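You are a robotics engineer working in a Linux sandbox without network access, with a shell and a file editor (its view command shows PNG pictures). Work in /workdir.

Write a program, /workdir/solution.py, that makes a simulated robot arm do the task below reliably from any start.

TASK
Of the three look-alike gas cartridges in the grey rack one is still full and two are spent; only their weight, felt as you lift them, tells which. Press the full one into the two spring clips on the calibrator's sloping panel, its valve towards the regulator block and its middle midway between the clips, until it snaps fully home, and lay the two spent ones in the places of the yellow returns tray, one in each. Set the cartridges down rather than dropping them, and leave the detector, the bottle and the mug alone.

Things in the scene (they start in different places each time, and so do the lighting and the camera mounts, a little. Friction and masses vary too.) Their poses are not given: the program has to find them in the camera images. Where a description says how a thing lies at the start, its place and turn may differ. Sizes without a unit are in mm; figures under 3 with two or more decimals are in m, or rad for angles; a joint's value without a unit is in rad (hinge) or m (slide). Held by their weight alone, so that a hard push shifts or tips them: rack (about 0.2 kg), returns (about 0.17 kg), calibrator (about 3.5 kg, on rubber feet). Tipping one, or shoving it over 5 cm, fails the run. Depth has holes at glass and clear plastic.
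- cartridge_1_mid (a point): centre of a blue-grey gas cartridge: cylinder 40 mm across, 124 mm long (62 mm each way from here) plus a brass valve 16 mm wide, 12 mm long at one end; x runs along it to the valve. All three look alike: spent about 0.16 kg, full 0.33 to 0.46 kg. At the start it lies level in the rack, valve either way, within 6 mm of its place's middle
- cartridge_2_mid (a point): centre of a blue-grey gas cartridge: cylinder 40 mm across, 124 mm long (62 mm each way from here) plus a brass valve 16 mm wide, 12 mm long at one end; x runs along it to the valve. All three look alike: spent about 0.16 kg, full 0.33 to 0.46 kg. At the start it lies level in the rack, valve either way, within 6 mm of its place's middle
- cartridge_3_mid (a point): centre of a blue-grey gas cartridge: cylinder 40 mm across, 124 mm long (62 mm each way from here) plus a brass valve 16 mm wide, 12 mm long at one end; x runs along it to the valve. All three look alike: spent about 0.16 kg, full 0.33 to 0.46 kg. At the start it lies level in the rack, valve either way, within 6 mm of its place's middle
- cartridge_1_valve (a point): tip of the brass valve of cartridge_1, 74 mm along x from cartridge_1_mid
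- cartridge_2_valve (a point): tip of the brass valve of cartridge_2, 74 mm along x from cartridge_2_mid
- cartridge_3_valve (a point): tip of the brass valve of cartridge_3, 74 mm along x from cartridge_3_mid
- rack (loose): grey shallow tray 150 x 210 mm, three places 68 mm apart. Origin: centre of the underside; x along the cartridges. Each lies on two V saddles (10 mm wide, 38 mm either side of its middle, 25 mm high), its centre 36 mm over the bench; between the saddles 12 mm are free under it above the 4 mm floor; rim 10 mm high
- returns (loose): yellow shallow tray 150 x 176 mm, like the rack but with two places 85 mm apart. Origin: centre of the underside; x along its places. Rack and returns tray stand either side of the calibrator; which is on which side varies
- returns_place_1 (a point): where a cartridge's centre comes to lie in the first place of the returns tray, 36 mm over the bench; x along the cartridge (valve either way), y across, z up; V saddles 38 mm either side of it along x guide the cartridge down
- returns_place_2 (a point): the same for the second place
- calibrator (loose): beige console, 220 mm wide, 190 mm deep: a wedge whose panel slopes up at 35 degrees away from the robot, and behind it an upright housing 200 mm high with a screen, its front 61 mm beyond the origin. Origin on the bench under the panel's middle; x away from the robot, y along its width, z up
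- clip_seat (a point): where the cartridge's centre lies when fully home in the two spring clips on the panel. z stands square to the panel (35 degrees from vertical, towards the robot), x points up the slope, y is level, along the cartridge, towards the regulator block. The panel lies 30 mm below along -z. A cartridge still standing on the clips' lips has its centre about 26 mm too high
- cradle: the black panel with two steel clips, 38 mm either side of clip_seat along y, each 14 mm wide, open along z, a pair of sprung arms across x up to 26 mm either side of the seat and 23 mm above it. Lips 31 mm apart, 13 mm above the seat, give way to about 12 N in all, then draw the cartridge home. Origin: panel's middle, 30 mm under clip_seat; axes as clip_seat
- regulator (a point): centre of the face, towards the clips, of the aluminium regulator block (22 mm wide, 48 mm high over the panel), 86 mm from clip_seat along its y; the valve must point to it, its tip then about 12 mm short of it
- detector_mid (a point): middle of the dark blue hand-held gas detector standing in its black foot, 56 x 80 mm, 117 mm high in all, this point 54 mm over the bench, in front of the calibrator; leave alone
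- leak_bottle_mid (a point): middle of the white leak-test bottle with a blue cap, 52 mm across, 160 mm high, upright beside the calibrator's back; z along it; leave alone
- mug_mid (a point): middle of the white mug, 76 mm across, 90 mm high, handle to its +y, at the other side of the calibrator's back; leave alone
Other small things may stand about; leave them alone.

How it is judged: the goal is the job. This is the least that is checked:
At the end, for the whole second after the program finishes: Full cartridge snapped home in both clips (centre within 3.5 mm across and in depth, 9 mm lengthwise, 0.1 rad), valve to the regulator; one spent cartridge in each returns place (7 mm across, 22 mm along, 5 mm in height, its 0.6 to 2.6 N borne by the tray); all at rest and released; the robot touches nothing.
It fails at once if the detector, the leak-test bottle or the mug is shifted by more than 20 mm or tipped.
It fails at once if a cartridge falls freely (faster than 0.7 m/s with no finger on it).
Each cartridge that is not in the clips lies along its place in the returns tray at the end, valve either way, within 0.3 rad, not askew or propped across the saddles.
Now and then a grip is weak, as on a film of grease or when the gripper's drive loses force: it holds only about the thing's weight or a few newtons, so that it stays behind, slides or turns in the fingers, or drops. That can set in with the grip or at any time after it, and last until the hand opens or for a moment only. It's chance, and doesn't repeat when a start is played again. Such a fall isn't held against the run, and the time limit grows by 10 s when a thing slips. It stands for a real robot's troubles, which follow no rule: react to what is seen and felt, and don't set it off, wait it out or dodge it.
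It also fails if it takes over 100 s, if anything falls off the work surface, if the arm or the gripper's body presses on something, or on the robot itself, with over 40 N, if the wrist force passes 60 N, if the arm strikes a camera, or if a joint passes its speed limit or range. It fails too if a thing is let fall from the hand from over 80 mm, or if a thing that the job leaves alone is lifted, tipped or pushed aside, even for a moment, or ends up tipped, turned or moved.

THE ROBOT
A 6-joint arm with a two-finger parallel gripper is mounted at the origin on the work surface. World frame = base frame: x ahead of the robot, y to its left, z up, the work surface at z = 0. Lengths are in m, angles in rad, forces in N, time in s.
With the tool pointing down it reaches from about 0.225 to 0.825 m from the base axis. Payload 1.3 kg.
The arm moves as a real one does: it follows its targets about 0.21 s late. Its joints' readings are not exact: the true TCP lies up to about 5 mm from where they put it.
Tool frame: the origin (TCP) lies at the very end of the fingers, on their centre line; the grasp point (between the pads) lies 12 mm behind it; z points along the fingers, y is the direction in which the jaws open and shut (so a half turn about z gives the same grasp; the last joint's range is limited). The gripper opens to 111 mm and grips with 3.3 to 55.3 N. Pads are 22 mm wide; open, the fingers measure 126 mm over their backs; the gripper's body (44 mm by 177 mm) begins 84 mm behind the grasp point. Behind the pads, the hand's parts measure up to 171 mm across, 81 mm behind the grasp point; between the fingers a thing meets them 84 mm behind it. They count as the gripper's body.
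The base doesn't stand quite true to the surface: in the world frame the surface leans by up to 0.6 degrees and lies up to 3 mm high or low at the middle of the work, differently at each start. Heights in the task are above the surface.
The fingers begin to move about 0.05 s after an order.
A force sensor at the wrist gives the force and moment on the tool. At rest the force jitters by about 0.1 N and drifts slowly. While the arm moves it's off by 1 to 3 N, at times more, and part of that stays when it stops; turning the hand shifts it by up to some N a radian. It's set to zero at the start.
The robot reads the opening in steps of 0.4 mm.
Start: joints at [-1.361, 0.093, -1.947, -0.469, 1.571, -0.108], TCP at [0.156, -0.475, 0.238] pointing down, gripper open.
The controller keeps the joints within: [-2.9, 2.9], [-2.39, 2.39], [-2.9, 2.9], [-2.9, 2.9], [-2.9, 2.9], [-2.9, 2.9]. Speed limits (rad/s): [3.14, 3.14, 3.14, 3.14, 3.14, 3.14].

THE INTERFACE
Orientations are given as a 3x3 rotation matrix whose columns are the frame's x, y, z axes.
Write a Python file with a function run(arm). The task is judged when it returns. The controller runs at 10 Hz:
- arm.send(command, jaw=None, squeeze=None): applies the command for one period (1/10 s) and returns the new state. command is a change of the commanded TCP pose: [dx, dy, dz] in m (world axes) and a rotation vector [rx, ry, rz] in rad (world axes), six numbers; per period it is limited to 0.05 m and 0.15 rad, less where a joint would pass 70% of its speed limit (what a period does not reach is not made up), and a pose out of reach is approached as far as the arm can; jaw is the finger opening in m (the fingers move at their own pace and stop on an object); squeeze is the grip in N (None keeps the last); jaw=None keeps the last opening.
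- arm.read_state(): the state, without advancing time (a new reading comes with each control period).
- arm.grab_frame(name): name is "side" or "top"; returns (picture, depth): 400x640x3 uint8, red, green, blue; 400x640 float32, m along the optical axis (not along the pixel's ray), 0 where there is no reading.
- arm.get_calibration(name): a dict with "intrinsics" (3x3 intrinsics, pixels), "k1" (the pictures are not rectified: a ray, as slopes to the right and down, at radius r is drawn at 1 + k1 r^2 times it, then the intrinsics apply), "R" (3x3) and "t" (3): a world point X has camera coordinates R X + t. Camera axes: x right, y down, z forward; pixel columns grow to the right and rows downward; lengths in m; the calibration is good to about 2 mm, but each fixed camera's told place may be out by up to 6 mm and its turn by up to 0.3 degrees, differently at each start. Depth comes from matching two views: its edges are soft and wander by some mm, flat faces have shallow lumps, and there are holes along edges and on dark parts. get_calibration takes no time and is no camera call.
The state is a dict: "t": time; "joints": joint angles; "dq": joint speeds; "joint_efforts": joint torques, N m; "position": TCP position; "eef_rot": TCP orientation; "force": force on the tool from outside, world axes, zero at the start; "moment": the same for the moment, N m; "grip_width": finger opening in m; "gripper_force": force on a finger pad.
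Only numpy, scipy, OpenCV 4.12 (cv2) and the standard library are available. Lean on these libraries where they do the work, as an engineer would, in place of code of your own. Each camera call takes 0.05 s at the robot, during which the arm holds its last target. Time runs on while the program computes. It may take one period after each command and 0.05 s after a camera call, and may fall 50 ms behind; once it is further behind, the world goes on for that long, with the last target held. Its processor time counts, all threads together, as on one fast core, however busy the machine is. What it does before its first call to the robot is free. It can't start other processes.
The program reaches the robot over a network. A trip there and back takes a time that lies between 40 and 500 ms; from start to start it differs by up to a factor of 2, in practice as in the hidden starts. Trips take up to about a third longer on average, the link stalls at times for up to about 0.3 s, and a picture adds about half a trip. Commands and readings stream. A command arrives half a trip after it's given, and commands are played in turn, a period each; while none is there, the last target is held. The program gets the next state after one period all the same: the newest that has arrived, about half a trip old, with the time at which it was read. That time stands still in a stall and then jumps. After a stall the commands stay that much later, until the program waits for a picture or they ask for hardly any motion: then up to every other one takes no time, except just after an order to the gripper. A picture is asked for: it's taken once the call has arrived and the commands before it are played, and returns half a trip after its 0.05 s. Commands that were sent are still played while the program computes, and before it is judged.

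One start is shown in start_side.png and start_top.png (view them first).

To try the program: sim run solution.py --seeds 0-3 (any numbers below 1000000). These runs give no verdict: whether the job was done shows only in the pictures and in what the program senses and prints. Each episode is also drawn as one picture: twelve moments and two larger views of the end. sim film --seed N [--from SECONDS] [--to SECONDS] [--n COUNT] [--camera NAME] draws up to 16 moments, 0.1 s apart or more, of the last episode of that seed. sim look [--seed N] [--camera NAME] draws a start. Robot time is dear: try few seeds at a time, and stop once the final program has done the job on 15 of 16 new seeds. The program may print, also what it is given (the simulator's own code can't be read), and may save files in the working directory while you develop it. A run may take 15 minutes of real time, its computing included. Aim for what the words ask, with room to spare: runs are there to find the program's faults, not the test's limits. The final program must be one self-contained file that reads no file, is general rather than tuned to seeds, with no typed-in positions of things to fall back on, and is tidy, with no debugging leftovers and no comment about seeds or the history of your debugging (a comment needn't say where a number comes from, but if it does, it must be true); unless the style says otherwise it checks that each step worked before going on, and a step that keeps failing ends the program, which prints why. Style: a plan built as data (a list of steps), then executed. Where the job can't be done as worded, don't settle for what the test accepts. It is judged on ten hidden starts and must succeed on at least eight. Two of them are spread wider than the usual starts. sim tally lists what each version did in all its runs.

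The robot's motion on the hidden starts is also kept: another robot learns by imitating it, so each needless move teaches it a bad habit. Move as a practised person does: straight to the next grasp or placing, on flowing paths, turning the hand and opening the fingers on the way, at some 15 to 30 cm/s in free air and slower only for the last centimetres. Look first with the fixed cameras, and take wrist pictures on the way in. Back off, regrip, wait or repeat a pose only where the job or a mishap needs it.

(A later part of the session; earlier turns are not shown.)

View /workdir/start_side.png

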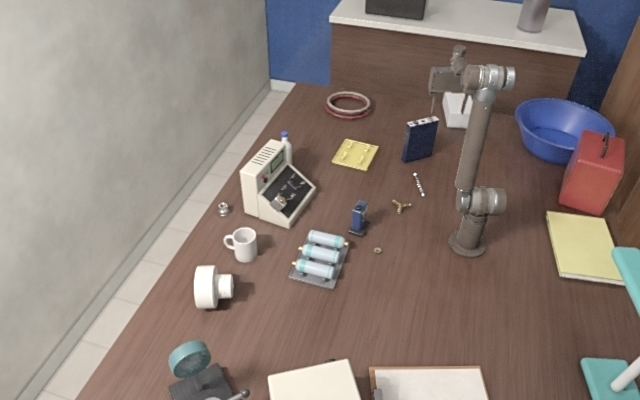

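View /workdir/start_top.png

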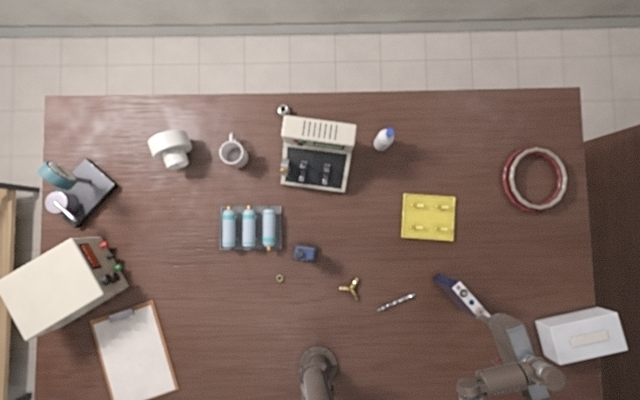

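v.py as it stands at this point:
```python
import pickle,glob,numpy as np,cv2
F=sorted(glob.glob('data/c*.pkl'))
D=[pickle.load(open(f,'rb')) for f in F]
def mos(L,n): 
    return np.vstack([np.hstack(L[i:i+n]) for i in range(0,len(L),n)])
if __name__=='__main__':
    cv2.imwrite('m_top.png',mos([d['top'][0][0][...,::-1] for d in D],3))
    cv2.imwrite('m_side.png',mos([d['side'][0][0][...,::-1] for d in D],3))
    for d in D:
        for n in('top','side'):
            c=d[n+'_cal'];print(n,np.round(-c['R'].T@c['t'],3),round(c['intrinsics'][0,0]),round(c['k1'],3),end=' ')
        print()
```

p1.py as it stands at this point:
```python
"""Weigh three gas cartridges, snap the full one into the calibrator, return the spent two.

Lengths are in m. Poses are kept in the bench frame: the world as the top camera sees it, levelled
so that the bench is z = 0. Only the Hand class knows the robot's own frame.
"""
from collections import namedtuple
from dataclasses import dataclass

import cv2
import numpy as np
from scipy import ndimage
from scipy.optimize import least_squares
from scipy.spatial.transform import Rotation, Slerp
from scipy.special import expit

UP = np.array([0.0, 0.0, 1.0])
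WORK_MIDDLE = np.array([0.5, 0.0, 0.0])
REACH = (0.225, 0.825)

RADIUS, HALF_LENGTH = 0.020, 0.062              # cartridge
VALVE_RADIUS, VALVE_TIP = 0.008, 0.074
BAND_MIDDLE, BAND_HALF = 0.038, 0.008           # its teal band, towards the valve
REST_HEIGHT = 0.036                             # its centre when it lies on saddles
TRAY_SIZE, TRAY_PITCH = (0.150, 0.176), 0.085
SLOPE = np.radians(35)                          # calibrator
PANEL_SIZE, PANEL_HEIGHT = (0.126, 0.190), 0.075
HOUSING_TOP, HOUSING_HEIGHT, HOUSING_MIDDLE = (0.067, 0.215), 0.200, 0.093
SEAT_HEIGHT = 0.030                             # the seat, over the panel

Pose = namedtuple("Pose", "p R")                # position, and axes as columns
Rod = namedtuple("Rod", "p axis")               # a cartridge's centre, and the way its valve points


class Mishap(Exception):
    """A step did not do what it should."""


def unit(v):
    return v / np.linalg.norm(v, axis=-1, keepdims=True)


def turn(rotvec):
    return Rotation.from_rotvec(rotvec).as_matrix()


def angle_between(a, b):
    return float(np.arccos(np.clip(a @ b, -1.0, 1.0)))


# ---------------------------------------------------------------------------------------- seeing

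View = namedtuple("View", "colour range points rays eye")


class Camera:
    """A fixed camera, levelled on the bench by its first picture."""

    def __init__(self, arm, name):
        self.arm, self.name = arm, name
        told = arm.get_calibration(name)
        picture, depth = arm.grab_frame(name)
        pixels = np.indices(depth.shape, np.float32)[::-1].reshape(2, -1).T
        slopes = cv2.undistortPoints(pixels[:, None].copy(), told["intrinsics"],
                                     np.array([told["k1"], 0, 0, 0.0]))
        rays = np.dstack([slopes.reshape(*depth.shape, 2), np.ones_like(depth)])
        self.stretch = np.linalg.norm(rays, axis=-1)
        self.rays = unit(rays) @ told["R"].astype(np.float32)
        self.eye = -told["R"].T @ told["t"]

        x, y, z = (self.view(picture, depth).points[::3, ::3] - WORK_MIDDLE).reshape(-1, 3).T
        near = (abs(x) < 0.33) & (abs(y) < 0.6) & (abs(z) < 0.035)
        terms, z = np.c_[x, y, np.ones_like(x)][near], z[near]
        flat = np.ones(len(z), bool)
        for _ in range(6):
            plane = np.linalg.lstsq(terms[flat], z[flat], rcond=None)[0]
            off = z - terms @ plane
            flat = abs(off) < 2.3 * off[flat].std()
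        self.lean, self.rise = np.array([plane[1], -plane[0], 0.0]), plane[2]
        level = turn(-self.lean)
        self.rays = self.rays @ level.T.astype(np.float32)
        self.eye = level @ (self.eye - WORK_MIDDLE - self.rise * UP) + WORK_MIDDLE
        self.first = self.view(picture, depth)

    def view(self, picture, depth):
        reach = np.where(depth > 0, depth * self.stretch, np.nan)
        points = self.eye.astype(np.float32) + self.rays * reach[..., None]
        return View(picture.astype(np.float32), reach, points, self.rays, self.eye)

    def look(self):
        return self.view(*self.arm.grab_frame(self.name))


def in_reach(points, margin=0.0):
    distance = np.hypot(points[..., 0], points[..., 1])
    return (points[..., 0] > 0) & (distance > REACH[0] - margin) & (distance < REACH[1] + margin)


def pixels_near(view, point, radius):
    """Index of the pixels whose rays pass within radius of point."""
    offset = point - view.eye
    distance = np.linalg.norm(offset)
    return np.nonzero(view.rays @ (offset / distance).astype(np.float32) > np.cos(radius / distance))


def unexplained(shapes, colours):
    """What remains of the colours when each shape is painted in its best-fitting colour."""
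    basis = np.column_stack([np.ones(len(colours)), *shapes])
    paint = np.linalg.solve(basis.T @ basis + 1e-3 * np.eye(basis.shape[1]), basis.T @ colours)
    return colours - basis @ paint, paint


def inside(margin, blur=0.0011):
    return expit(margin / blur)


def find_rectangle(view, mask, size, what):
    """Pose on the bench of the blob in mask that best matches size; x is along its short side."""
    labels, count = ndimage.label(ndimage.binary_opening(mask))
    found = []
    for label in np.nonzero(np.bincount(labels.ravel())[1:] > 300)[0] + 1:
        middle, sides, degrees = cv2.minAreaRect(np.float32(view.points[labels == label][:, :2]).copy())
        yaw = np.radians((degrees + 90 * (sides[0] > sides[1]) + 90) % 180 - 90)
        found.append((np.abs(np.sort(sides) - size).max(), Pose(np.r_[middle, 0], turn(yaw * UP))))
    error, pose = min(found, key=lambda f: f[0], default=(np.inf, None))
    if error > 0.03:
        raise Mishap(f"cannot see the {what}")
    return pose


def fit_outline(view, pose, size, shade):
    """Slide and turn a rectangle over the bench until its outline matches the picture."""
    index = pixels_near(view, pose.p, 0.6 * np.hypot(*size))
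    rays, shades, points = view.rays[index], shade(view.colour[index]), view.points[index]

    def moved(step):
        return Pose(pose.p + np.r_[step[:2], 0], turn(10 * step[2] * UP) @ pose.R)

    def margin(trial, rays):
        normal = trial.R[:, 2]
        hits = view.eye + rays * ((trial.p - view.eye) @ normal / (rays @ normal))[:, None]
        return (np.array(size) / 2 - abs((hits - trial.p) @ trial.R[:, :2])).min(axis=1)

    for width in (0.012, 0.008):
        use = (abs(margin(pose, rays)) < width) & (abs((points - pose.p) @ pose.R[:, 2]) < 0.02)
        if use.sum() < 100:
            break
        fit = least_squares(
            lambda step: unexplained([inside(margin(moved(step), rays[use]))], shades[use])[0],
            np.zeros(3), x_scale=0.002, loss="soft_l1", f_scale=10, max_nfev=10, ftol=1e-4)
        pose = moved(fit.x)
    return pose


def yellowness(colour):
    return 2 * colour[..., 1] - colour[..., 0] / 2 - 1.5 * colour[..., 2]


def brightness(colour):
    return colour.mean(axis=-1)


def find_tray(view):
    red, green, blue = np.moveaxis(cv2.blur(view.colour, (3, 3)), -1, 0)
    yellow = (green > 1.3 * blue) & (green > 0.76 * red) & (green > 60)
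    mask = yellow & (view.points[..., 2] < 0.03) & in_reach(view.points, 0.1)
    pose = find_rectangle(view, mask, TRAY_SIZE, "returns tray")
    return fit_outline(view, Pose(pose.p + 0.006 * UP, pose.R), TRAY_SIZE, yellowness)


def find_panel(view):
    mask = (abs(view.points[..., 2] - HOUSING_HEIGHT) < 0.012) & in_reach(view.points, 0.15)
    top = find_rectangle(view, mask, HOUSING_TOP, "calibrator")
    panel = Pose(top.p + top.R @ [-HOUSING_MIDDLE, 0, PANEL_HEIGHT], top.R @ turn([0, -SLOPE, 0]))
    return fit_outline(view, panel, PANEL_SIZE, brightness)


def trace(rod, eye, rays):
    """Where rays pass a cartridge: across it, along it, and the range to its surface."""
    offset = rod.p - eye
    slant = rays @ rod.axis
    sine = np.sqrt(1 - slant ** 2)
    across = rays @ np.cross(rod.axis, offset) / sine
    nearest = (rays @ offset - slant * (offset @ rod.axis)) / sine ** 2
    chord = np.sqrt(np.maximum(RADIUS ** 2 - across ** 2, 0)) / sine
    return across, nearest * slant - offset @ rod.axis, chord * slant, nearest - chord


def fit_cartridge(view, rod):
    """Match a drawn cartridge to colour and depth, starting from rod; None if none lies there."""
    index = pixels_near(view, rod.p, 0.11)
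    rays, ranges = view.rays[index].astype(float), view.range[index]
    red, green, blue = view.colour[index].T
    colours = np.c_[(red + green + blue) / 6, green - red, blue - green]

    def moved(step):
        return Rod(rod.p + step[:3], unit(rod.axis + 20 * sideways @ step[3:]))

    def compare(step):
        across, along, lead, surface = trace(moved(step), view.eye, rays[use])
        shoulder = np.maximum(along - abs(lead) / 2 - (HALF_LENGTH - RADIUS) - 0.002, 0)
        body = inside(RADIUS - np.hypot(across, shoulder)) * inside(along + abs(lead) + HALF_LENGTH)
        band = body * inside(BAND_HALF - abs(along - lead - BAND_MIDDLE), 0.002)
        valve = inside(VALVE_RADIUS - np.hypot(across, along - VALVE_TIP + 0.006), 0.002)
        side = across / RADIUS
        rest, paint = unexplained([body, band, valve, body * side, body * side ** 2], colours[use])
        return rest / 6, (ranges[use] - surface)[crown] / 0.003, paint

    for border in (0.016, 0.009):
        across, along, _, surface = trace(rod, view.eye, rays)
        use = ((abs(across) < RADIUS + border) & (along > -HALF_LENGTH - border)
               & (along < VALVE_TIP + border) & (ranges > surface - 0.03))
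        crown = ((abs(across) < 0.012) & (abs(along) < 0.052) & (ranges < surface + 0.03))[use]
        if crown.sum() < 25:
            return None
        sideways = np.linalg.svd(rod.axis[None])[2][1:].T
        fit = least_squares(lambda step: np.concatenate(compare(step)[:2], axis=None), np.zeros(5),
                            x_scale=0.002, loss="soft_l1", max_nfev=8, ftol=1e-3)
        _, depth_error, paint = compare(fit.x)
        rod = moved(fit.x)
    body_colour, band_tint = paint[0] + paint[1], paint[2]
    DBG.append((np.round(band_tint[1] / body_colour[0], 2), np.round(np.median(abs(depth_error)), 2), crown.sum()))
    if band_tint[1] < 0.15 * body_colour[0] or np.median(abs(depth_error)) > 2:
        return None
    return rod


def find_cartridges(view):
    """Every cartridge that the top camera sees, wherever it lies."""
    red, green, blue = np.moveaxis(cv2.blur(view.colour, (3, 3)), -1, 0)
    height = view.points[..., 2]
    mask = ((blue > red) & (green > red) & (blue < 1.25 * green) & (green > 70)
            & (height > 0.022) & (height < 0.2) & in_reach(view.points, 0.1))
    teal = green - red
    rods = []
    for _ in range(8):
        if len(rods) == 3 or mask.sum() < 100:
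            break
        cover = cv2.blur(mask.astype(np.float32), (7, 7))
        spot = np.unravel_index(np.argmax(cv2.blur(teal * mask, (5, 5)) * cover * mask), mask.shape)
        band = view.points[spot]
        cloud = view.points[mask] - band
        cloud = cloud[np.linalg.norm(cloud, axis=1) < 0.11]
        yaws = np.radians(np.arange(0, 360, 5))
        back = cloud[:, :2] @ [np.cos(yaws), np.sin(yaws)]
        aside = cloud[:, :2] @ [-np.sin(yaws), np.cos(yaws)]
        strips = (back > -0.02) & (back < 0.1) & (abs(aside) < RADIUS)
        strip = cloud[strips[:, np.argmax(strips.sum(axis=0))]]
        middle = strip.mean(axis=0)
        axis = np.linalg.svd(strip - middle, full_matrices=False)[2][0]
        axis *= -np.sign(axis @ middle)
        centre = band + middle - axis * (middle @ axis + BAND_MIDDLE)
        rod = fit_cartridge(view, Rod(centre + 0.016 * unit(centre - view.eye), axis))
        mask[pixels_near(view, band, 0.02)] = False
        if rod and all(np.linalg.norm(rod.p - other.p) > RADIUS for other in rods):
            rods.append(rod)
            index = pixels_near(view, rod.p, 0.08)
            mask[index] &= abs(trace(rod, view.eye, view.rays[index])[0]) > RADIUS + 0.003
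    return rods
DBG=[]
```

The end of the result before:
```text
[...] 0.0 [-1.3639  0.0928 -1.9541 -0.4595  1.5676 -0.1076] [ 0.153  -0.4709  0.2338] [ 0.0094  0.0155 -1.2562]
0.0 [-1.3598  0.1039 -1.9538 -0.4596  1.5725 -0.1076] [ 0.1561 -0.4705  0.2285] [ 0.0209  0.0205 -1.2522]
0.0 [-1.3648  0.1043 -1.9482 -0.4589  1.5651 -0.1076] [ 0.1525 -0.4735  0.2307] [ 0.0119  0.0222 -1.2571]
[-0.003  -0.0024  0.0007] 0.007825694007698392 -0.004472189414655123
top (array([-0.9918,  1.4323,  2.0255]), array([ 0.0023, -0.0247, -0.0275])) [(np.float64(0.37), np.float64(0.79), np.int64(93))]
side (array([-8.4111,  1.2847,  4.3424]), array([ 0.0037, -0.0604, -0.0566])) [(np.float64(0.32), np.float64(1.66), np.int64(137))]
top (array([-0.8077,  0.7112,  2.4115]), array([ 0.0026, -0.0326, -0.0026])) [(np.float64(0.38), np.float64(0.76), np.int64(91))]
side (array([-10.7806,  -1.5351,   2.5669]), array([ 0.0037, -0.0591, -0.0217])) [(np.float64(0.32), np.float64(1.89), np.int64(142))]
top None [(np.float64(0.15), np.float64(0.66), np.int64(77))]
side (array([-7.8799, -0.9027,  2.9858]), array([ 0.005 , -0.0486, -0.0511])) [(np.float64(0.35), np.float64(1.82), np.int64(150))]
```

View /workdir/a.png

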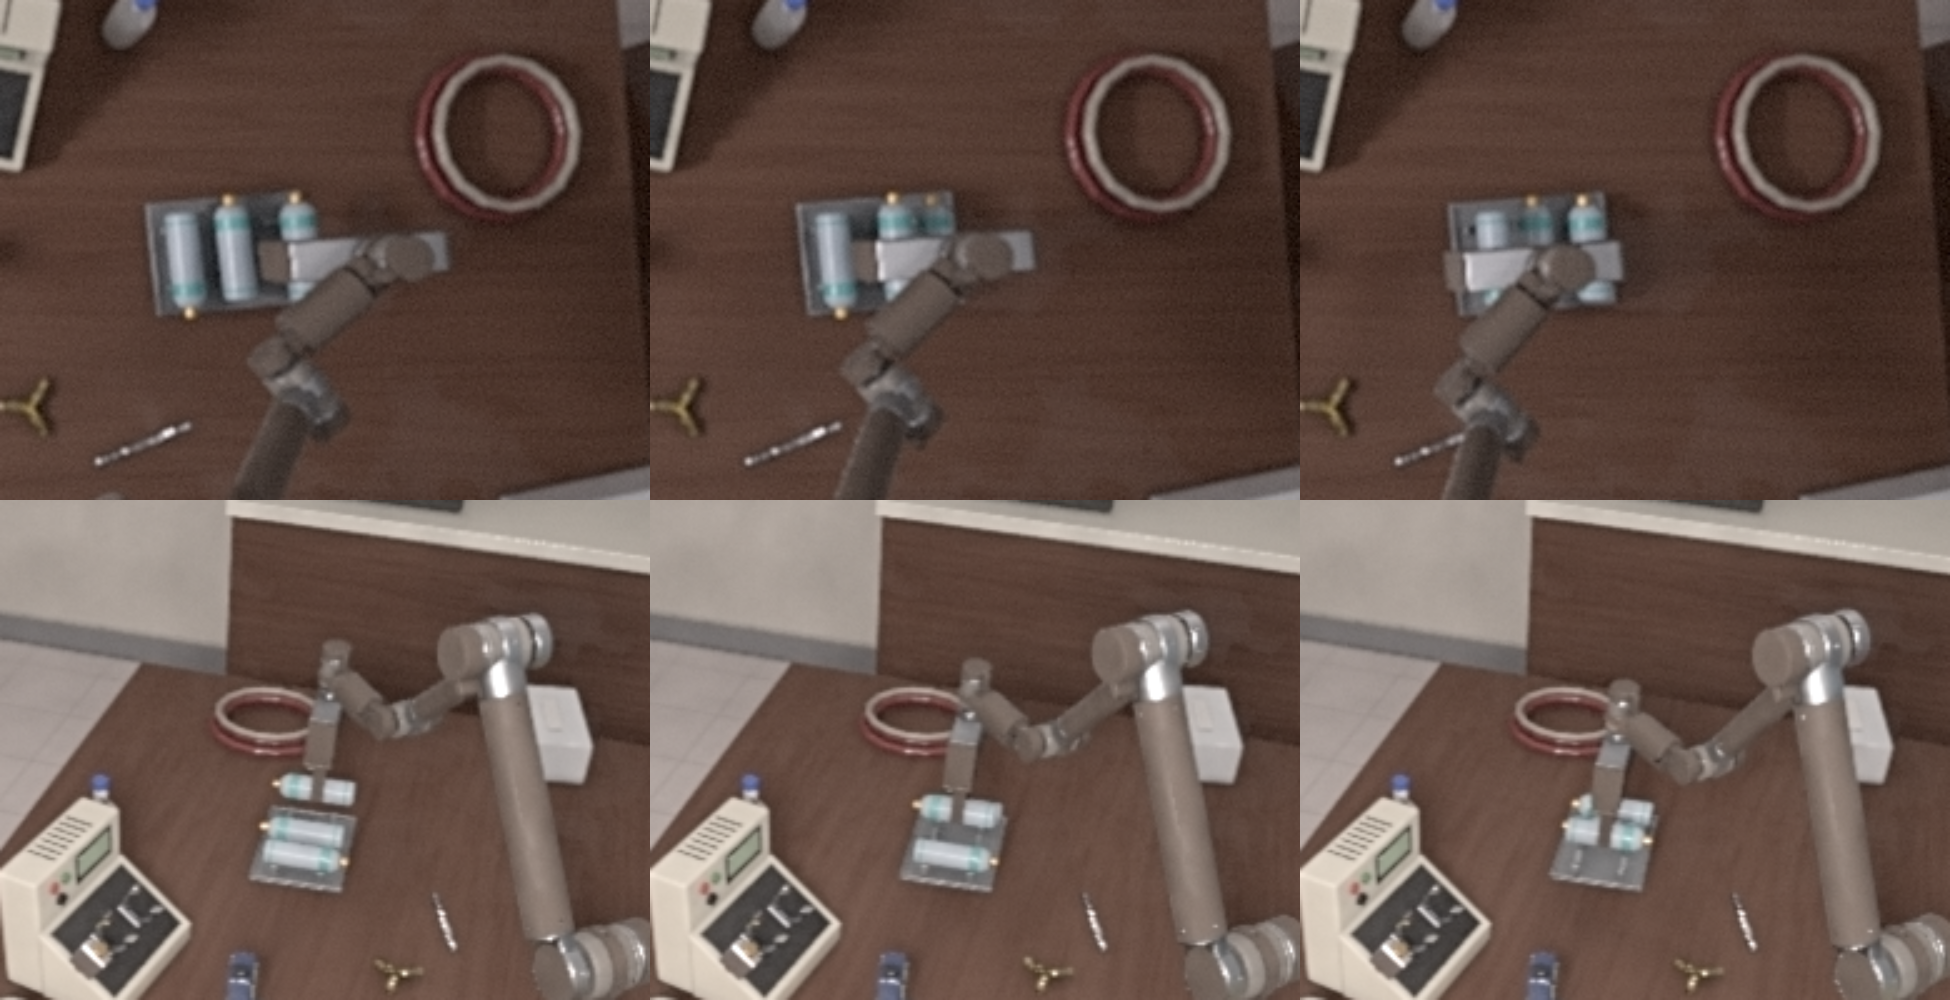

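```bash
cd /workdir; python3 - <<'E'
s=open('p1.py').read()
s=s.replace("DBG=[]\n","")
a=s.index("    body_colour, band_tint");b=s.index("def find_cartridges")
s=s[:a]+'''    band_in_view = (crown & (abs(along[use] - BAND_MIDDLE) < BAND_HALF)).sum() > 15
    banded = paint[2, 1] > 0.15 * (paint[0, 0] + paint[1, 0])
    if np.median(abs(depth_error)) > 2 or (band_in_view and not banded):
        return None
    return rod


'''+s[b:]
s=s.replace("from scipy.optimize import least_squares","from scipy.optimize import least_squares, linear_sum_assignment").replace("Rotation, Slerp","Rotation").replace("import namedtuple","import Counter, namedtuple")
s=s.replace('''
Pose = namedtuple''','''LIGHT, HEAVY = 2.15, 2.7                        # N: surely spent below, surely full above

START_TCP, START_YAW = np.array([0.156, -0.475, 0.238]), -1.253
POINTING_DOWN = np.diag([1.0, -1.0, -1.0])
PERIOD = 0.1
LAG = 4                                         # periods until a command shows in the readings
FINGERTIP = 0.012                               # beyond the grasp point
OPENING, SQUEEZE = 0.061, 40.0                  # the open fingers fit between racked cartridges
CRUISE, TURN_RATE, ACCELERATION = 0.28, 1.2, 0.7
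HOVER = 0.055                                   # straight run into and out of a place
WEIGHING_LIFT = 0.04
TRIES = 4

Pose = namedtuple''')
s+='''

class HeightMap:
    """How high the standing things reach around each spot of the bench."""

    CELL, CORNER, SHAPE = 0.005, np.array([-0.2, -1.0]), (260, 400)

    def __init__(self, views, rods, hand):
        heights = np.zeros(self.SHAPE, np.float32)
        for view in views:
            ranges = np.nan_to_num(view.range)
            solid = abs(ranges - cv2.medianBlur(ranges, 3)) < 0.01
            steady = cv2.morphologyEx(cv2.medianBlur(ranges, 3), cv2.MORPH_GRADIENT, None) < 0.04
            height = view.points[..., 2]
            points = view.points[solid & steady & (height > 0.015) & (height < hand.p[2] - 0.02)]
            points = points[np.hypot(points[:, 0], points[:, 1]) > 0.15]
            for rod in rods:
                along = np.clip((points - rod.p) @ rod.axis, -HALF_LENGTH, HALF_LENGTH)
                off = np.linalg.norm(points - rod.p - np.outer(along, rod.axis), axis=1)
                points = points[off > RADIUS + 0.015]
            np.maximum.at(heights, self.cells(points), points[:, 2])
        self.heights = cv2.dilate(heights, cv2.getStructuringElement(cv2.MORPH_ELLIPSE, (7, 7)))

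    def cells(self, points):
        index = np.clip((points[..., :2] - self.CORNER) / self.CELL, 0, np.array(self.SHAPE) - 1)
        return tuple(np.moveaxis(index.astype(int), -1, 0))

    def clearance(self, pose, shape):
        """Least height of a shape's points over the things below, for one pose or a row of them."""
        points = pose.p[..., None, :] + shape @ np.swapaxes(pose.R, -1, -2)
        return (points[..., 2] - self.heights[self.cells(points)]).min(axis=-1)


# ---------------------------------------------------------------------------------------- moving

def grid(xs, ys, zs):
    return np.stack(np.meshgrid(xs, ys, zs), axis=-1).reshape(-1, 3)


BODY = grid([-0.022, 0, 0.022], np.linspace(-0.089, 0.089, 11), [-0.081, -0.12, -0.16])
FINGERS = grid([-0.011, 0.011], [-0.038, 0.038], [FINGERTIP])
LOAD = grid(np.linspace(-VALVE_TIP, VALVE_TIP, 9), [-0.015, 0.015], [RADIUS])


def frame(x, z):
    """Axes with x as given and z as near to the given direction as it can be."""
    y = unit(np.cross(z, x))
    return np.column_stack([x, y, np.cross(x, y)])


def backed(pose, direction, distance):
    return Pose(pose.p + distance * direction, pose.R)


def twist(R):
    """An orientation as a turn from pointing down; blending these never winds the wrist up."""
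    return Rotation.from_matrix(R @ POINTING_DOWN).as_rotvec()


def line(start, end, count=40):
    return blend(start, end, np.linspace(start.p, end.p, count))


def blend(start, end, points):
    """A row of poses along points that turns smoothly from start to end."""
    run = np.r_[0, np.cumsum(np.linalg.norm(np.diff(points, axis=0), axis=1) + 1e-9)]
    share = (1 - np.cos(np.pi * run / run[-1]))[:, None] / 2
    return Pose(points, turn((1 - share) * twist(start.R) + share * twist(end.R)) @ POINTING_DOWN)


def joined(*rows):
    return Pose(*(np.concatenate(parts) for parts in zip(*rows)))


def arch(start, out, end, into, obstacles, shape):
    """The lowest curve that leaves start along out, clears everything and arrives against into."""
    u = np.linspace(0, 1, 80)[:, None]
    span = np.linalg.norm(end.p - start.p)
    wanted = min(0.03, obstacles.clearance(start, shape), obstacles.clearance(end, shape)) - 0.004
    top = max(start.p[2], end.p[2])
    for rise in np.arange(0.2 * span, 0.4, 0.015):
        first, second = (pose.p + way * max(rise - 0.6 * (pose.p[2] - top) - 0.6 * abs(
            end.p[2] - start.p[2]), rise / 3) for pose, way in ((start, out), (end, into)))
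        row = blend(start, end, (1 - u) ** 3 * start.p + 3 * u * (1 - u) ** 2 * first
                    + 3 * u ** 2 * (1 - u) * second + u ** 3 * end.p)
        if obstacles.clearance(row, shape).min() > wanted:
            return row
    raise Mishap("there is no clear way over the things on the bench")


def timed(row, creep):
    """One pose per period along a row; creep = (distance, speed) slows its last stretch."""
    steps = np.linalg.norm(np.diff(row.p, axis=0), axis=1)
    keep = np.r_[True, steps > 1e-7]
    points, twists, steps = row.p[keep], twist(row.R[keep]), steps[keep[1:]]
    if len(steps) < 2:
        return [Pose(row.p[-1], row.R[-1])]
    run = np.r_[0, np.cumsum(steps)]
    bend = np.linalg.norm(np.gradient(np.gradient(points, run, axis=0), run, axis=0), axis=1)
    spin = np.linalg.norm(np.gradient(twists, run, axis=0), axis=1)
    speed = np.minimum(np.sqrt(2 * ACCELERATION / (bend + 1e-9)), TURN_RATE / (spin + 1e-9))
    speed = np.minimum(speed, np.where(run[-1] - run < creep[0], creep[1], CRUISE))
    speed[[0, -1]] = 0
    gain = 2 * ACCELERATION * run
    squared = np.minimum(np.minimum.accumulate(speed ** 2 - gain) + gain,
                         np.minimum.accumulate((speed ** 2 + gain)[::-1])[::-1] - gain)
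    speed = np.sqrt(np.maximum(squared, 0))
    times = np.r_[0, np.cumsum(2 * steps / (speed[:-1] + speed[1:]))]
    ticks = np.linspace(0, times[-1], int(np.ceil(times[-1] / PERIOD)) + 1)[1:]
    table = np.column_stack([np.interp(ticks, times, c) for c in np.c_[points, twists].T])
    return [Pose(r[:3], turn(r[3:]) @ POINTING_DOWN) for r in table]


class Hand:
    """The gripper, steered by its grasp point in the bench frame."""

    def __init__(self, arm, lean, offset):
        self.arm = arm
        self.lean, self.offset = turn(lean), offset
        self.sent = Pose(START_TCP, turn(START_YAW * UP) @ POINTING_DOWN)
        self.readings = [arm.read_state()]
        self.load = None                        # the held cartridge, in the hand's frame
        self.out, self.sunk = UP, 0.0           # the way out of where it is, and how far that is

    def to_bench(self, tcp):
        grasp_point = tcp.p - FINGERTIP * tcp.R[:, 2]
        return Pose(self.lean.T @ (grasp_point - self.offset - WORK_MIDDLE) + WORK_MIDDLE,
                    self.lean.T @ tcp.R)

    def to_robot(self, pose):
        tcp = pose.p + FINGERTIP * pose.R[:, 2]
        return Pose(self.lean @ (tcp - WORK_MIDDLE) + WORK_MIDDLE + self.offset, self.lean @ pose.R)

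    @property
    def target(self):
        return self.to_bench(self.sent)

    @property
    def pose(self):
        return self.to_bench(Pose(self.readings[-1]["position"], self.readings[-1]["eef_rot"]))

    @property
    def width(self):
        return self.readings[-1]["grip_width"]

    def force(self, count=1):
        """Median of the latest force readings."""
        return np.median([reading["force"] for reading in self.readings[-count:]], axis=0)

    def tick(self, pose=None, **grip):
        goal = self.to_robot(pose) if pose else self.sent
        change = Rotation.from_matrix(goal.R @ self.sent.R.T).as_rotvec()
        self.readings.append(self.arm.send(np.r_[goal.p - self.sent.p, change], **grip))
        self.sent = goal
        if self.load and self.width < 2 * RADIUS - 0.008:
            self.load = None
            raise Mishap("the cartridge slipped out of the fingers")

    def hold(self, periods):
        for _ in range(periods):
            self.tick()

    def settle(self):
        """Wait until the readings show the arm at rest."""
        self.hold(LAG - 1)
        for _ in range(10):
            before, now = self.readings[-2:]
            if now["t"] > before["t"] and np.linalg.norm(now["position"] - before["position"]) < 0.0015:
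                return
            self.tick()

    def follow(self, row, creep=(0, CRUISE), limit=18.0, **grip):
        """Move along a row of poses; on meeting more than limit newtons give way and return False."""
        for pose in timed(row, creep):
            self.tick(pose, **grip)
            grip = {}
            if np.linalg.norm(self.force()) > limit:
                self.tick(self.pose)
                return False
        return True

    def close(self):
        """Shut the fingers; return the force on the empty hand just before they touched."""
        self.tick(jaw=0.0, squeeze=SQUEEZE)
        for _ in range(15):
            before, now = self.readings[-2:]
            if now["grip_width"] > 2 * RADIUS + 0.014:
                empty = self.force(5)
            if now["gripper_force"] > SQUEEZE / 2 and before["grip_width"] - now["grip_width"] < 0.004:
                break
            self.tick()
        if abs(self.width - 2 * RADIUS) > 0.005 or now["gripper_force"] < SQUEEZE / 2:
            raise Mishap(f"no firm grip ({self.width * 1000:.0f} mm, {now['gripper_force']:.0f} N)")
        return empty

    def open(self):
        self.load = None
        self.tick(jaw=OPENING)
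        self.hold(2)

    def check_open(self):
        for _ in range(10):
            if self.width > 2 * RADIUS + 0.004:
                return
            self.tick()
        raise Mishap("the fingers do not open")


# --------------------------------------------------------------------------------------- the job

CLIPS = "clips"


@dataclass(eq=False)
class Cartridge:
    name: str
    rod: Rod                                    # where it was last seen lying
    goal: object = None                         # CLIPS, or the number of a place in the tray


class Job:
    """What is known of the scene, and the steps that a plan is made of."""

    def __init__(self, arm):
        self.top, side = Camera(arm, "top"), Camera(arm, "side")
        view = self.top.first
        self.tray, self.panel = find_tray(view), find_panel(view)
        rods = sorted(find_cartridges(view), key=lambda rod: np.linalg.norm(rod.p - START_TCP))
        if len(rods) < 3:
            raise Mishap(f"only {len(rods)} of the three cartridges can be seen")
        self.cartridges = [Cartridge(f"cartridge {n}", rod) for n, rod in enumerate(rods, 1)]
        self.rack_middle = np.mean([rod.p for rod in rods], axis=0)

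        # The two cameras err independently, so the truth is taken to lie between them.
        pairs = [(rod, fit_cartridge(side.first, rod)) for rod in rods]
        gaps = [seen.p - rod.p for rod, seen in pairs if seen]
        offset = np.median(gaps, axis=0) / 2 if gaps else np.zeros(3)
        offset[2] = 0.15 * (self.top.rise + side.rise)
        self.hand = Hand(arm, (self.top.lean + side.lean) / 2, offset)
        self.obstacles = HeightMap([view, side.first], rods, self.hand.target)
        self.empty_force = None

    # What belongs where

    def place(self, goal):
        """The goal as a pose: x along the cartridge, z the way out."""
        if goal == CLIPS:
            normal = self.panel.R[:, 2]
            return Pose(self.panel.p + SEAT_HEIGHT * normal, frame(self.panel.R[:, 1], normal))
        middle = np.r_[self.tray.p[:2], REST_HEIGHT]
        return Pose(middle + (goal - 1.5) * TRAY_PITCH * self.tray.R[:, 1], self.tray.R)

    def is_home(self, cartridge):
        if cartridge.goal is None:
            return False
        place = self.place(cartridge.goal)
        off = abs((cartridge.rod.p - place.p) @ place.R)
        aligned = cartridge.rod.axis @ place.R[:, 0]
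        if cartridge.goal == CLIPS:
            return all(off < (0.007, 0.007, 0.007)) and aligned > np.cos(0.12)
        return all(off < (0.018, 0.007, 0.006)) and abs(aligned) > np.cos(0.2)

    def assign(self, cartridge, full):
        free = {1, 2} - {other.goal for other in self.cartridges}
        cartridge.goal = CLIPS if full else max(
            free, key=lambda goal: np.linalg.norm(self.place(goal).p - self.rack_middle))

    # Ways of getting somewhere

    def stance(self, rod, out, load):
        """Hand pose that has load lie on rod, rolled about it as far as the neighbours demand."""
        in_hand = frame(load.axis, UP)
        best = None
        for roll in np.radians([0, 5, -5, 10, -10, 15, -15, 20, -20]):
            R = turn(roll * rod.axis) @ frame(rod.axis, -out) @ in_hand.T
            pose = Pose(rod.p - R @ load.p, R)
            room = self.obstacles.clearance(pose, BODY)
            if room > 0.015:
                return pose
            if best is None or room > best[0]:
                best = room, pose
        if best[0] < 0.004:
            raise Mishap("there is no room for the hand")
        return best[1]

    def travel(self, goal, into, run_in, creep, **grip):
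        """Draw out, swing over everything and run straight in to goal, in one movement."""
        hand = self.hand
        clear, over = backed(hand.target, hand.out, hand.sunk), backed(goal, into, run_in)
        shape = np.vstack([BODY, FINGERS, LOAD] if hand.load else [BODY, FINGERS])
        row = joined(line(hand.target, clear), arch(clear, hand.out, over, into, self.obstacles, shape),
                     line(over, goal))
        hand.out, hand.sunk = into, run_in
        return hand.follow(row, creep, **grip)

    def sight_load(self):
        """See where the held cartridge really is, and correct the hand's idea of it."""
        hand = self.hand
        view = self.top.look()
        hand.tick()
        pose, load = hand.pose, hand.load
        seen = fit_cartridge(view, Rod(pose.p + pose.R @ load.p, pose.R @ load.axis))
        if not seen:
            return False
        along, across, deep = (seen.p - pose.p) @ pose.R
        axis = unit(seen.axis @ pose.R * [1, 0, 1])
        if abs(across) > 0.015:
            return False
        hand.offset = hand.offset - across * pose.R[:, 1]      # the fingers centre what they hold
        hand.load = Rod(np.array([along, 0, deep if abs(deep - load.p[2]) > 0.003 else load.p[2]]),
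                        axis if angle_between(axis, load.axis) > 0.15 else load.axis)
        return True

    def survey(self):
        """Find all three cartridges afresh; the one that moved is the one left over."""
        view = self.top.look()
        rods = find_cartridges(view)
        if len(rods) < 3:
            raise Mishap(f"only {len(rods)} of the three cartridges can be seen")
        moves = [[np.linalg.norm(c.rod.p - rod.p) for rod in rods] for c in self.cartridges]
        for cartridge, match in zip(self.cartridges, linear_sum_assignment(np.sqrt(moves))[1]):
            cartridge.rod = rods[match]
        self.tray = fit_outline(view, self.tray, TRAY_SIZE, yellowness)

    # The steps

    def pick(self, cartridge):
        hand, rod = self.hand, cartridge.rod
        seat = self.place(CLIPS)
        on_panel = np.linalg.norm(rod.p - seat.p) < 0.06
        if abs(rod.axis[2]) < 0.08:
            rod = Rod(rod.p, unit(rod.axis * [1, 1, 0]))
        sense = np.sign(rod.axis @ rod.p)
        load = Rod(np.array([0, 0, max(0.025 - rod.p[2], 0)]), np.array([sense, 0, 0]))
        grasp = self.stance(rod, seat.R[:, 2] if on_panel else UP, load)
        if not self.travel(grasp, -grasp.R[:, 2], HOVER, (0.03, 0.08), jaw=OPENING):
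            raise Mishap("the hand met something on its way to the cartridge")
        hand.hold(2)
        self.empty_force = hand.close()
        hand.load = load

    def weigh(self, cartridge):
        """Lift it clear and feel its weight, unless the others already tell what it is."""
        if cartridge.goal:
            return
        goals = {other.goal for other in self.cartridges}
        if CLIPS in goals or {1, 2} <= goals:
            return self.assign(cartridge, CLIPS not in goals)
        hand = self.hand
        hand.sunk -= WEIGHING_LIFT
        if not hand.follow(line(hand.target, backed(hand.target, hand.out, WEIGHING_LIFT))):
            raise Mishap("the cartridge is stuck")
        hand.settle()
        self.sight_load()
        hand.hold(2)
        weight = (self.empty_force - hand.force(4))[2]
        print(f"{cartridge.name} weighs {weight:.2f} N")
        if not (0.8 < weight < LIGHT or HEAVY < weight < 5.6):
            raise Mishap(f"{weight:.1f} N is neither spent nor full")
        self.assign(cartridge, weight > HEAVY)

    def deliver(self, cartridge):
        if cartridge.goal == CLIPS:
            self.press()
        else:
            place = self.place(cartridge.goal)
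            self.lay(Rod(place.p, place.R[:, 0] * np.sign(self.hand.load.axis[0])))

    def lay(self, rod):
        """Carry the held cartridge to rod and lower it until its weight is borne."""
        hand = self.hand
        goal = backed(self.stance(rod, UP, hand.load), UP, -0.001)
        if not self.travel(goal, UP, HOVER, (0.015, 0.04)):
            raise Mishap("the cartridge met something on its way down")
        hanging = hand.force(8)[2]
        hand.hold(LAG - 1)
        for _ in range(12):
            if hand.force()[2] > hanging + 1.2:
                return
            hand.tick(backed(hand.target, UP, -0.001))
        raise Mishap("nothing bears the cartridge")

    def press(self):
        """Carry the held cartridge over the clips, line it up by sight and push it home."""
        hand, seat = self.hand, self.place(CLIPS)
        rod, normal = Rod(seat.p, seat.R[:, 0]), seat.R[:, 2]
        over = backed(self.stance(rod, normal, hand.load), normal, HOVER)
        if not self.travel(over, normal, 0.0, (0, CRUISE), limit=30.0):
            raise Mishap("the cartridge met something on its way to the clips")
        hand.settle()
        if not self.sight_load():
            raise Mishap("the cartridge cannot be seen in the hand")
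        hanging = hand.force(3)
        home = self.stance(rod, normal, hand.load)
        lips = backed(home, normal, 0.036)
        hand.sunk = HOVER
        hand.follow(joined(line(hand.target, lips), line(lips, home)), (0.032, 0.03), limit=30.0)
        hand.hold(LAG)

    def release(self, cartridge):
        """Let go, and use the moment to check on it and on those still waiting."""
        hand = self.hand
        pose, load = hand.pose, hand.load
        cartridge.rod = Rod(pose.p + pose.R @ load.p, pose.R @ load.axis)
        hand.open()
        view = self.top.look()
        for other in self.cartridges:
            if not other.goal or other.goal == CLIPS:
                other.rod = fit_cartridge(view, other.rod) or other.rod
        hand.check_open()

    def withdraw(self, _=None):
        """Rise and draw back towards the base, out of the top camera's way."""
        here = self.hand.target
        distance = np.hypot(*here.p[:2])
        spot = Pose(here.p * max(distance - 0.13, 0.3) / distance, here.R)
        spot.p[2] = max(here.p[2] + self.hand.sunk, 0.16)
        rise = max(0.04 - self.obstacles.clearance(spot, np.vstack([BODY, FINGERS])), 0)
        spot = backed(spot, UP, rise)
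        if not self.travel(spot, unit(here.p + 2 * HOVER * UP - spot.p), 0.0, (0, CRUISE)):
            raise Mishap("the hand met something as it withdrew")
        self.hand.out = UP
        self.hand.hold(2)

    def inspect(self, _=None):
        self.survey()
        astray = [c.name for c in self.cartridges if not self.is_home(c)]
        if astray:
            raise Mishap(f"not in place: {', '.join(astray)}")


Step = namedtuple("Step", "action cartridge")


def make_plan(job):
    """The steps still to be done."""
    waiting = [cartridge for cartridge in job.cartridges if not job.is_home(cartridge)]
    plan = [Step(action, cartridge) for cartridge in waiting
            for action in (job.pick, job.weigh, job.deliver, job.release)]
    return plan + [Step(job.withdraw, None), Step(job.inspect, None)]


def run(arm):
    cv2.setNumThreads(1)
    job = Job(arm)
    for step in make_plan(job):
        step.action(step.cartridge)
    print("done")
'''
open('solution.py','w').write(s)
E
cat > dbg_tail.py <<'E'

# ---- test harness
import pickle as _pk, time as _tm, os as _os
np.set_printoptions(precision=1,suppress=True,linewidth=200)
_run=run;_L=[];_F=[];_tag=['init'];_J=[]
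class _Arm:
    def __init__(s,a):s.a=a;s.st=None
    def __getattr__(s,k):return getattr(s.a,k)
    def send(s,c,**k):
        k=_inject(s,k) if '_inject' in globals() else k
        s.st=s.a.send(c,**k);h=_J[0].hand
        _L.append((_tag[0],np.array(c),k,s.st,tuple(h.target),h.offset.copy()));return s.st
    def grab_frame(s,n):
        f=s.a.grab_frame(n);_F.append((_tag[0],n,f,len(_L)));return f
def _wrap(n):
    f=getattr(Job,n)
    def g(self,*a,**k):
        if not _J:_J.append(self)
        old=_tag[0];_tag[0]=n
        if n=='sight_load':o=self.hand.offset.copy()
        try:r=f(self,*a,**k)
        finally:_tag[0]=old
        t=self.hand.readings[-1]['t']
        if n=='sight_load':print(f'  {t:.1f} sight',r,(self.hand.offset-o)*1e3,self.hand.load.p*1e3,self.hand.load.axis*100)
        if n=='survey':
            for c in self.cartridges:
                if c.goal:pl=self.place(c.goal);print(f'  {t:.1f}',c.name,c.goal,(c.rod.p-pl.p)@pl.R*1e3,c.rod.axis@pl.R*100)
                else:print('  ',c.name,c.rod.p*1e3)
        return r
    g.__name__=n;setattr(Job,n,g)
for _n in 'pick weigh lay press release withdraw inspect sight_load survey recover'.split():
    if hasattr(Job,_n):_wrap(_n)
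def run(arm):
    try:_run(_Arm(arm))
    finally:
        fn='/workdir/log/r%d.pkl'%(_tm.time()*1000%1e9);j=_J[0] if _J else None
        print(fn)
        _pk.dump(dict(L=_L,F=_F,cal={n:arm.get_calibration(n) for n in('top','side')},panel=j and tuple(j.panel),tray=j and tuple(j.tray)),open(fn,'wb'))
E
cat > t4.py <<'E'
from v import *
from solution import *
import time
class A:
    def __init__(s,d):s.d=d
    def get_calibration(s,n):return s.d[n+'_cal']
    def grab_frame(s,n):return s.d[n][0]
    def read_state(s):return s.d['state']
L=[]
for d in D:
    t=time.process_time();j=Job(A(d));t=time.process_time()-t;H=j.obstacles.heights
    I=cv2.applyColorMap(np.clip(H/.23*255,0,255).astype('u1'),cv2.COLORMAP_TURBO)[::-1,::-1][:,40:360]
    L.append(cv2.resize(I,None,fx=2,fy=2,interpolation=0))
    ld=Rod(np.zeros(3),np.array([1.,0,0]));o=[]
    rods=[Rod(c.rod.p,c.rod.axis*np.sign(c.rod.axis[0])) for c in j.cartridges]+[Rod(j.place(g).p,j.place(g).R[:,0]) for g in(1,2,CLIPS)]
    for i,r in enumerate(rods):
        out=j.place(CLIPS).R[:,2] if i==5 else UP
        p=j.stance(r,out,ld);o.append((round(np.degrees(angle_between(-p.R[:,2],out))),round(j.obstacles.clearance(p,BODY)*1e3)))
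    print(round(t,2),o,H[100:136,170:230].max(),H[60:110,90:150].max())
cv2.imwrite('a.png',mos(L,3))
E
OMP_NUM_THREADS=1 python3 t4.py
```

View /workdir/a.png

```text
0.2 [(1, 115), (0, 100), (1, 115), (5, 88), (0, 96), (0, 70)] 0.12147331 0.0
0.2 [(3, 86), (2, 85), (0, 100), (0, 95), (0, 90), (0, 85)] 0.12052345 0.22770786
0.18 [(1, 101), (1, 99), (0, 116), (0, 95), (0, 95), (0, 76)] 0.12212539 0.22538614
0.17 [(1, 66), (0, 68), (0, 67), (0, 95), (0, 90), (0, 79)] 0.12291849 0.19912088
0.18 [(1, 59), (0, 57), (2, 57), (0, 91), (0, 91), (0, 77)] 0.11982751 0.0
0.18 [(1, 60), (1, 60), (1, 101), (0, 96), (0, 95), (0, 76)] 0.12416518 0.19634497
0.2 [(0, 69), (1, 58), (1, 60), (0, 92), (0, 92), (0, 73)] 0.120975375 0.22398269
0.19 [(1, 115), (2, 116), (0, 118), (0, 96), (0, 95), (0, 73)] 0.121486664 0.2340759
0.2 [(10, 99), (1, 116), (0, 116), (0, 92), (0, 93), (0, 72)] 0.11958182 0.027738214
0.17 [(1, 62), (0, 61), (1, 68), (0, 95), (0, 93), (0, 74)] 0.11967683 0.20343769
0.2 [(0, 97), (0, 97), (0, 97), (0, 95), (0, 95), (0, 74)] 0.11850643 0.22561002
0.18 [(2, 115), (2, 99), (1, 100), (0, 90), (0, 94), (0, 76)] 0.12112534 0.19886923
```

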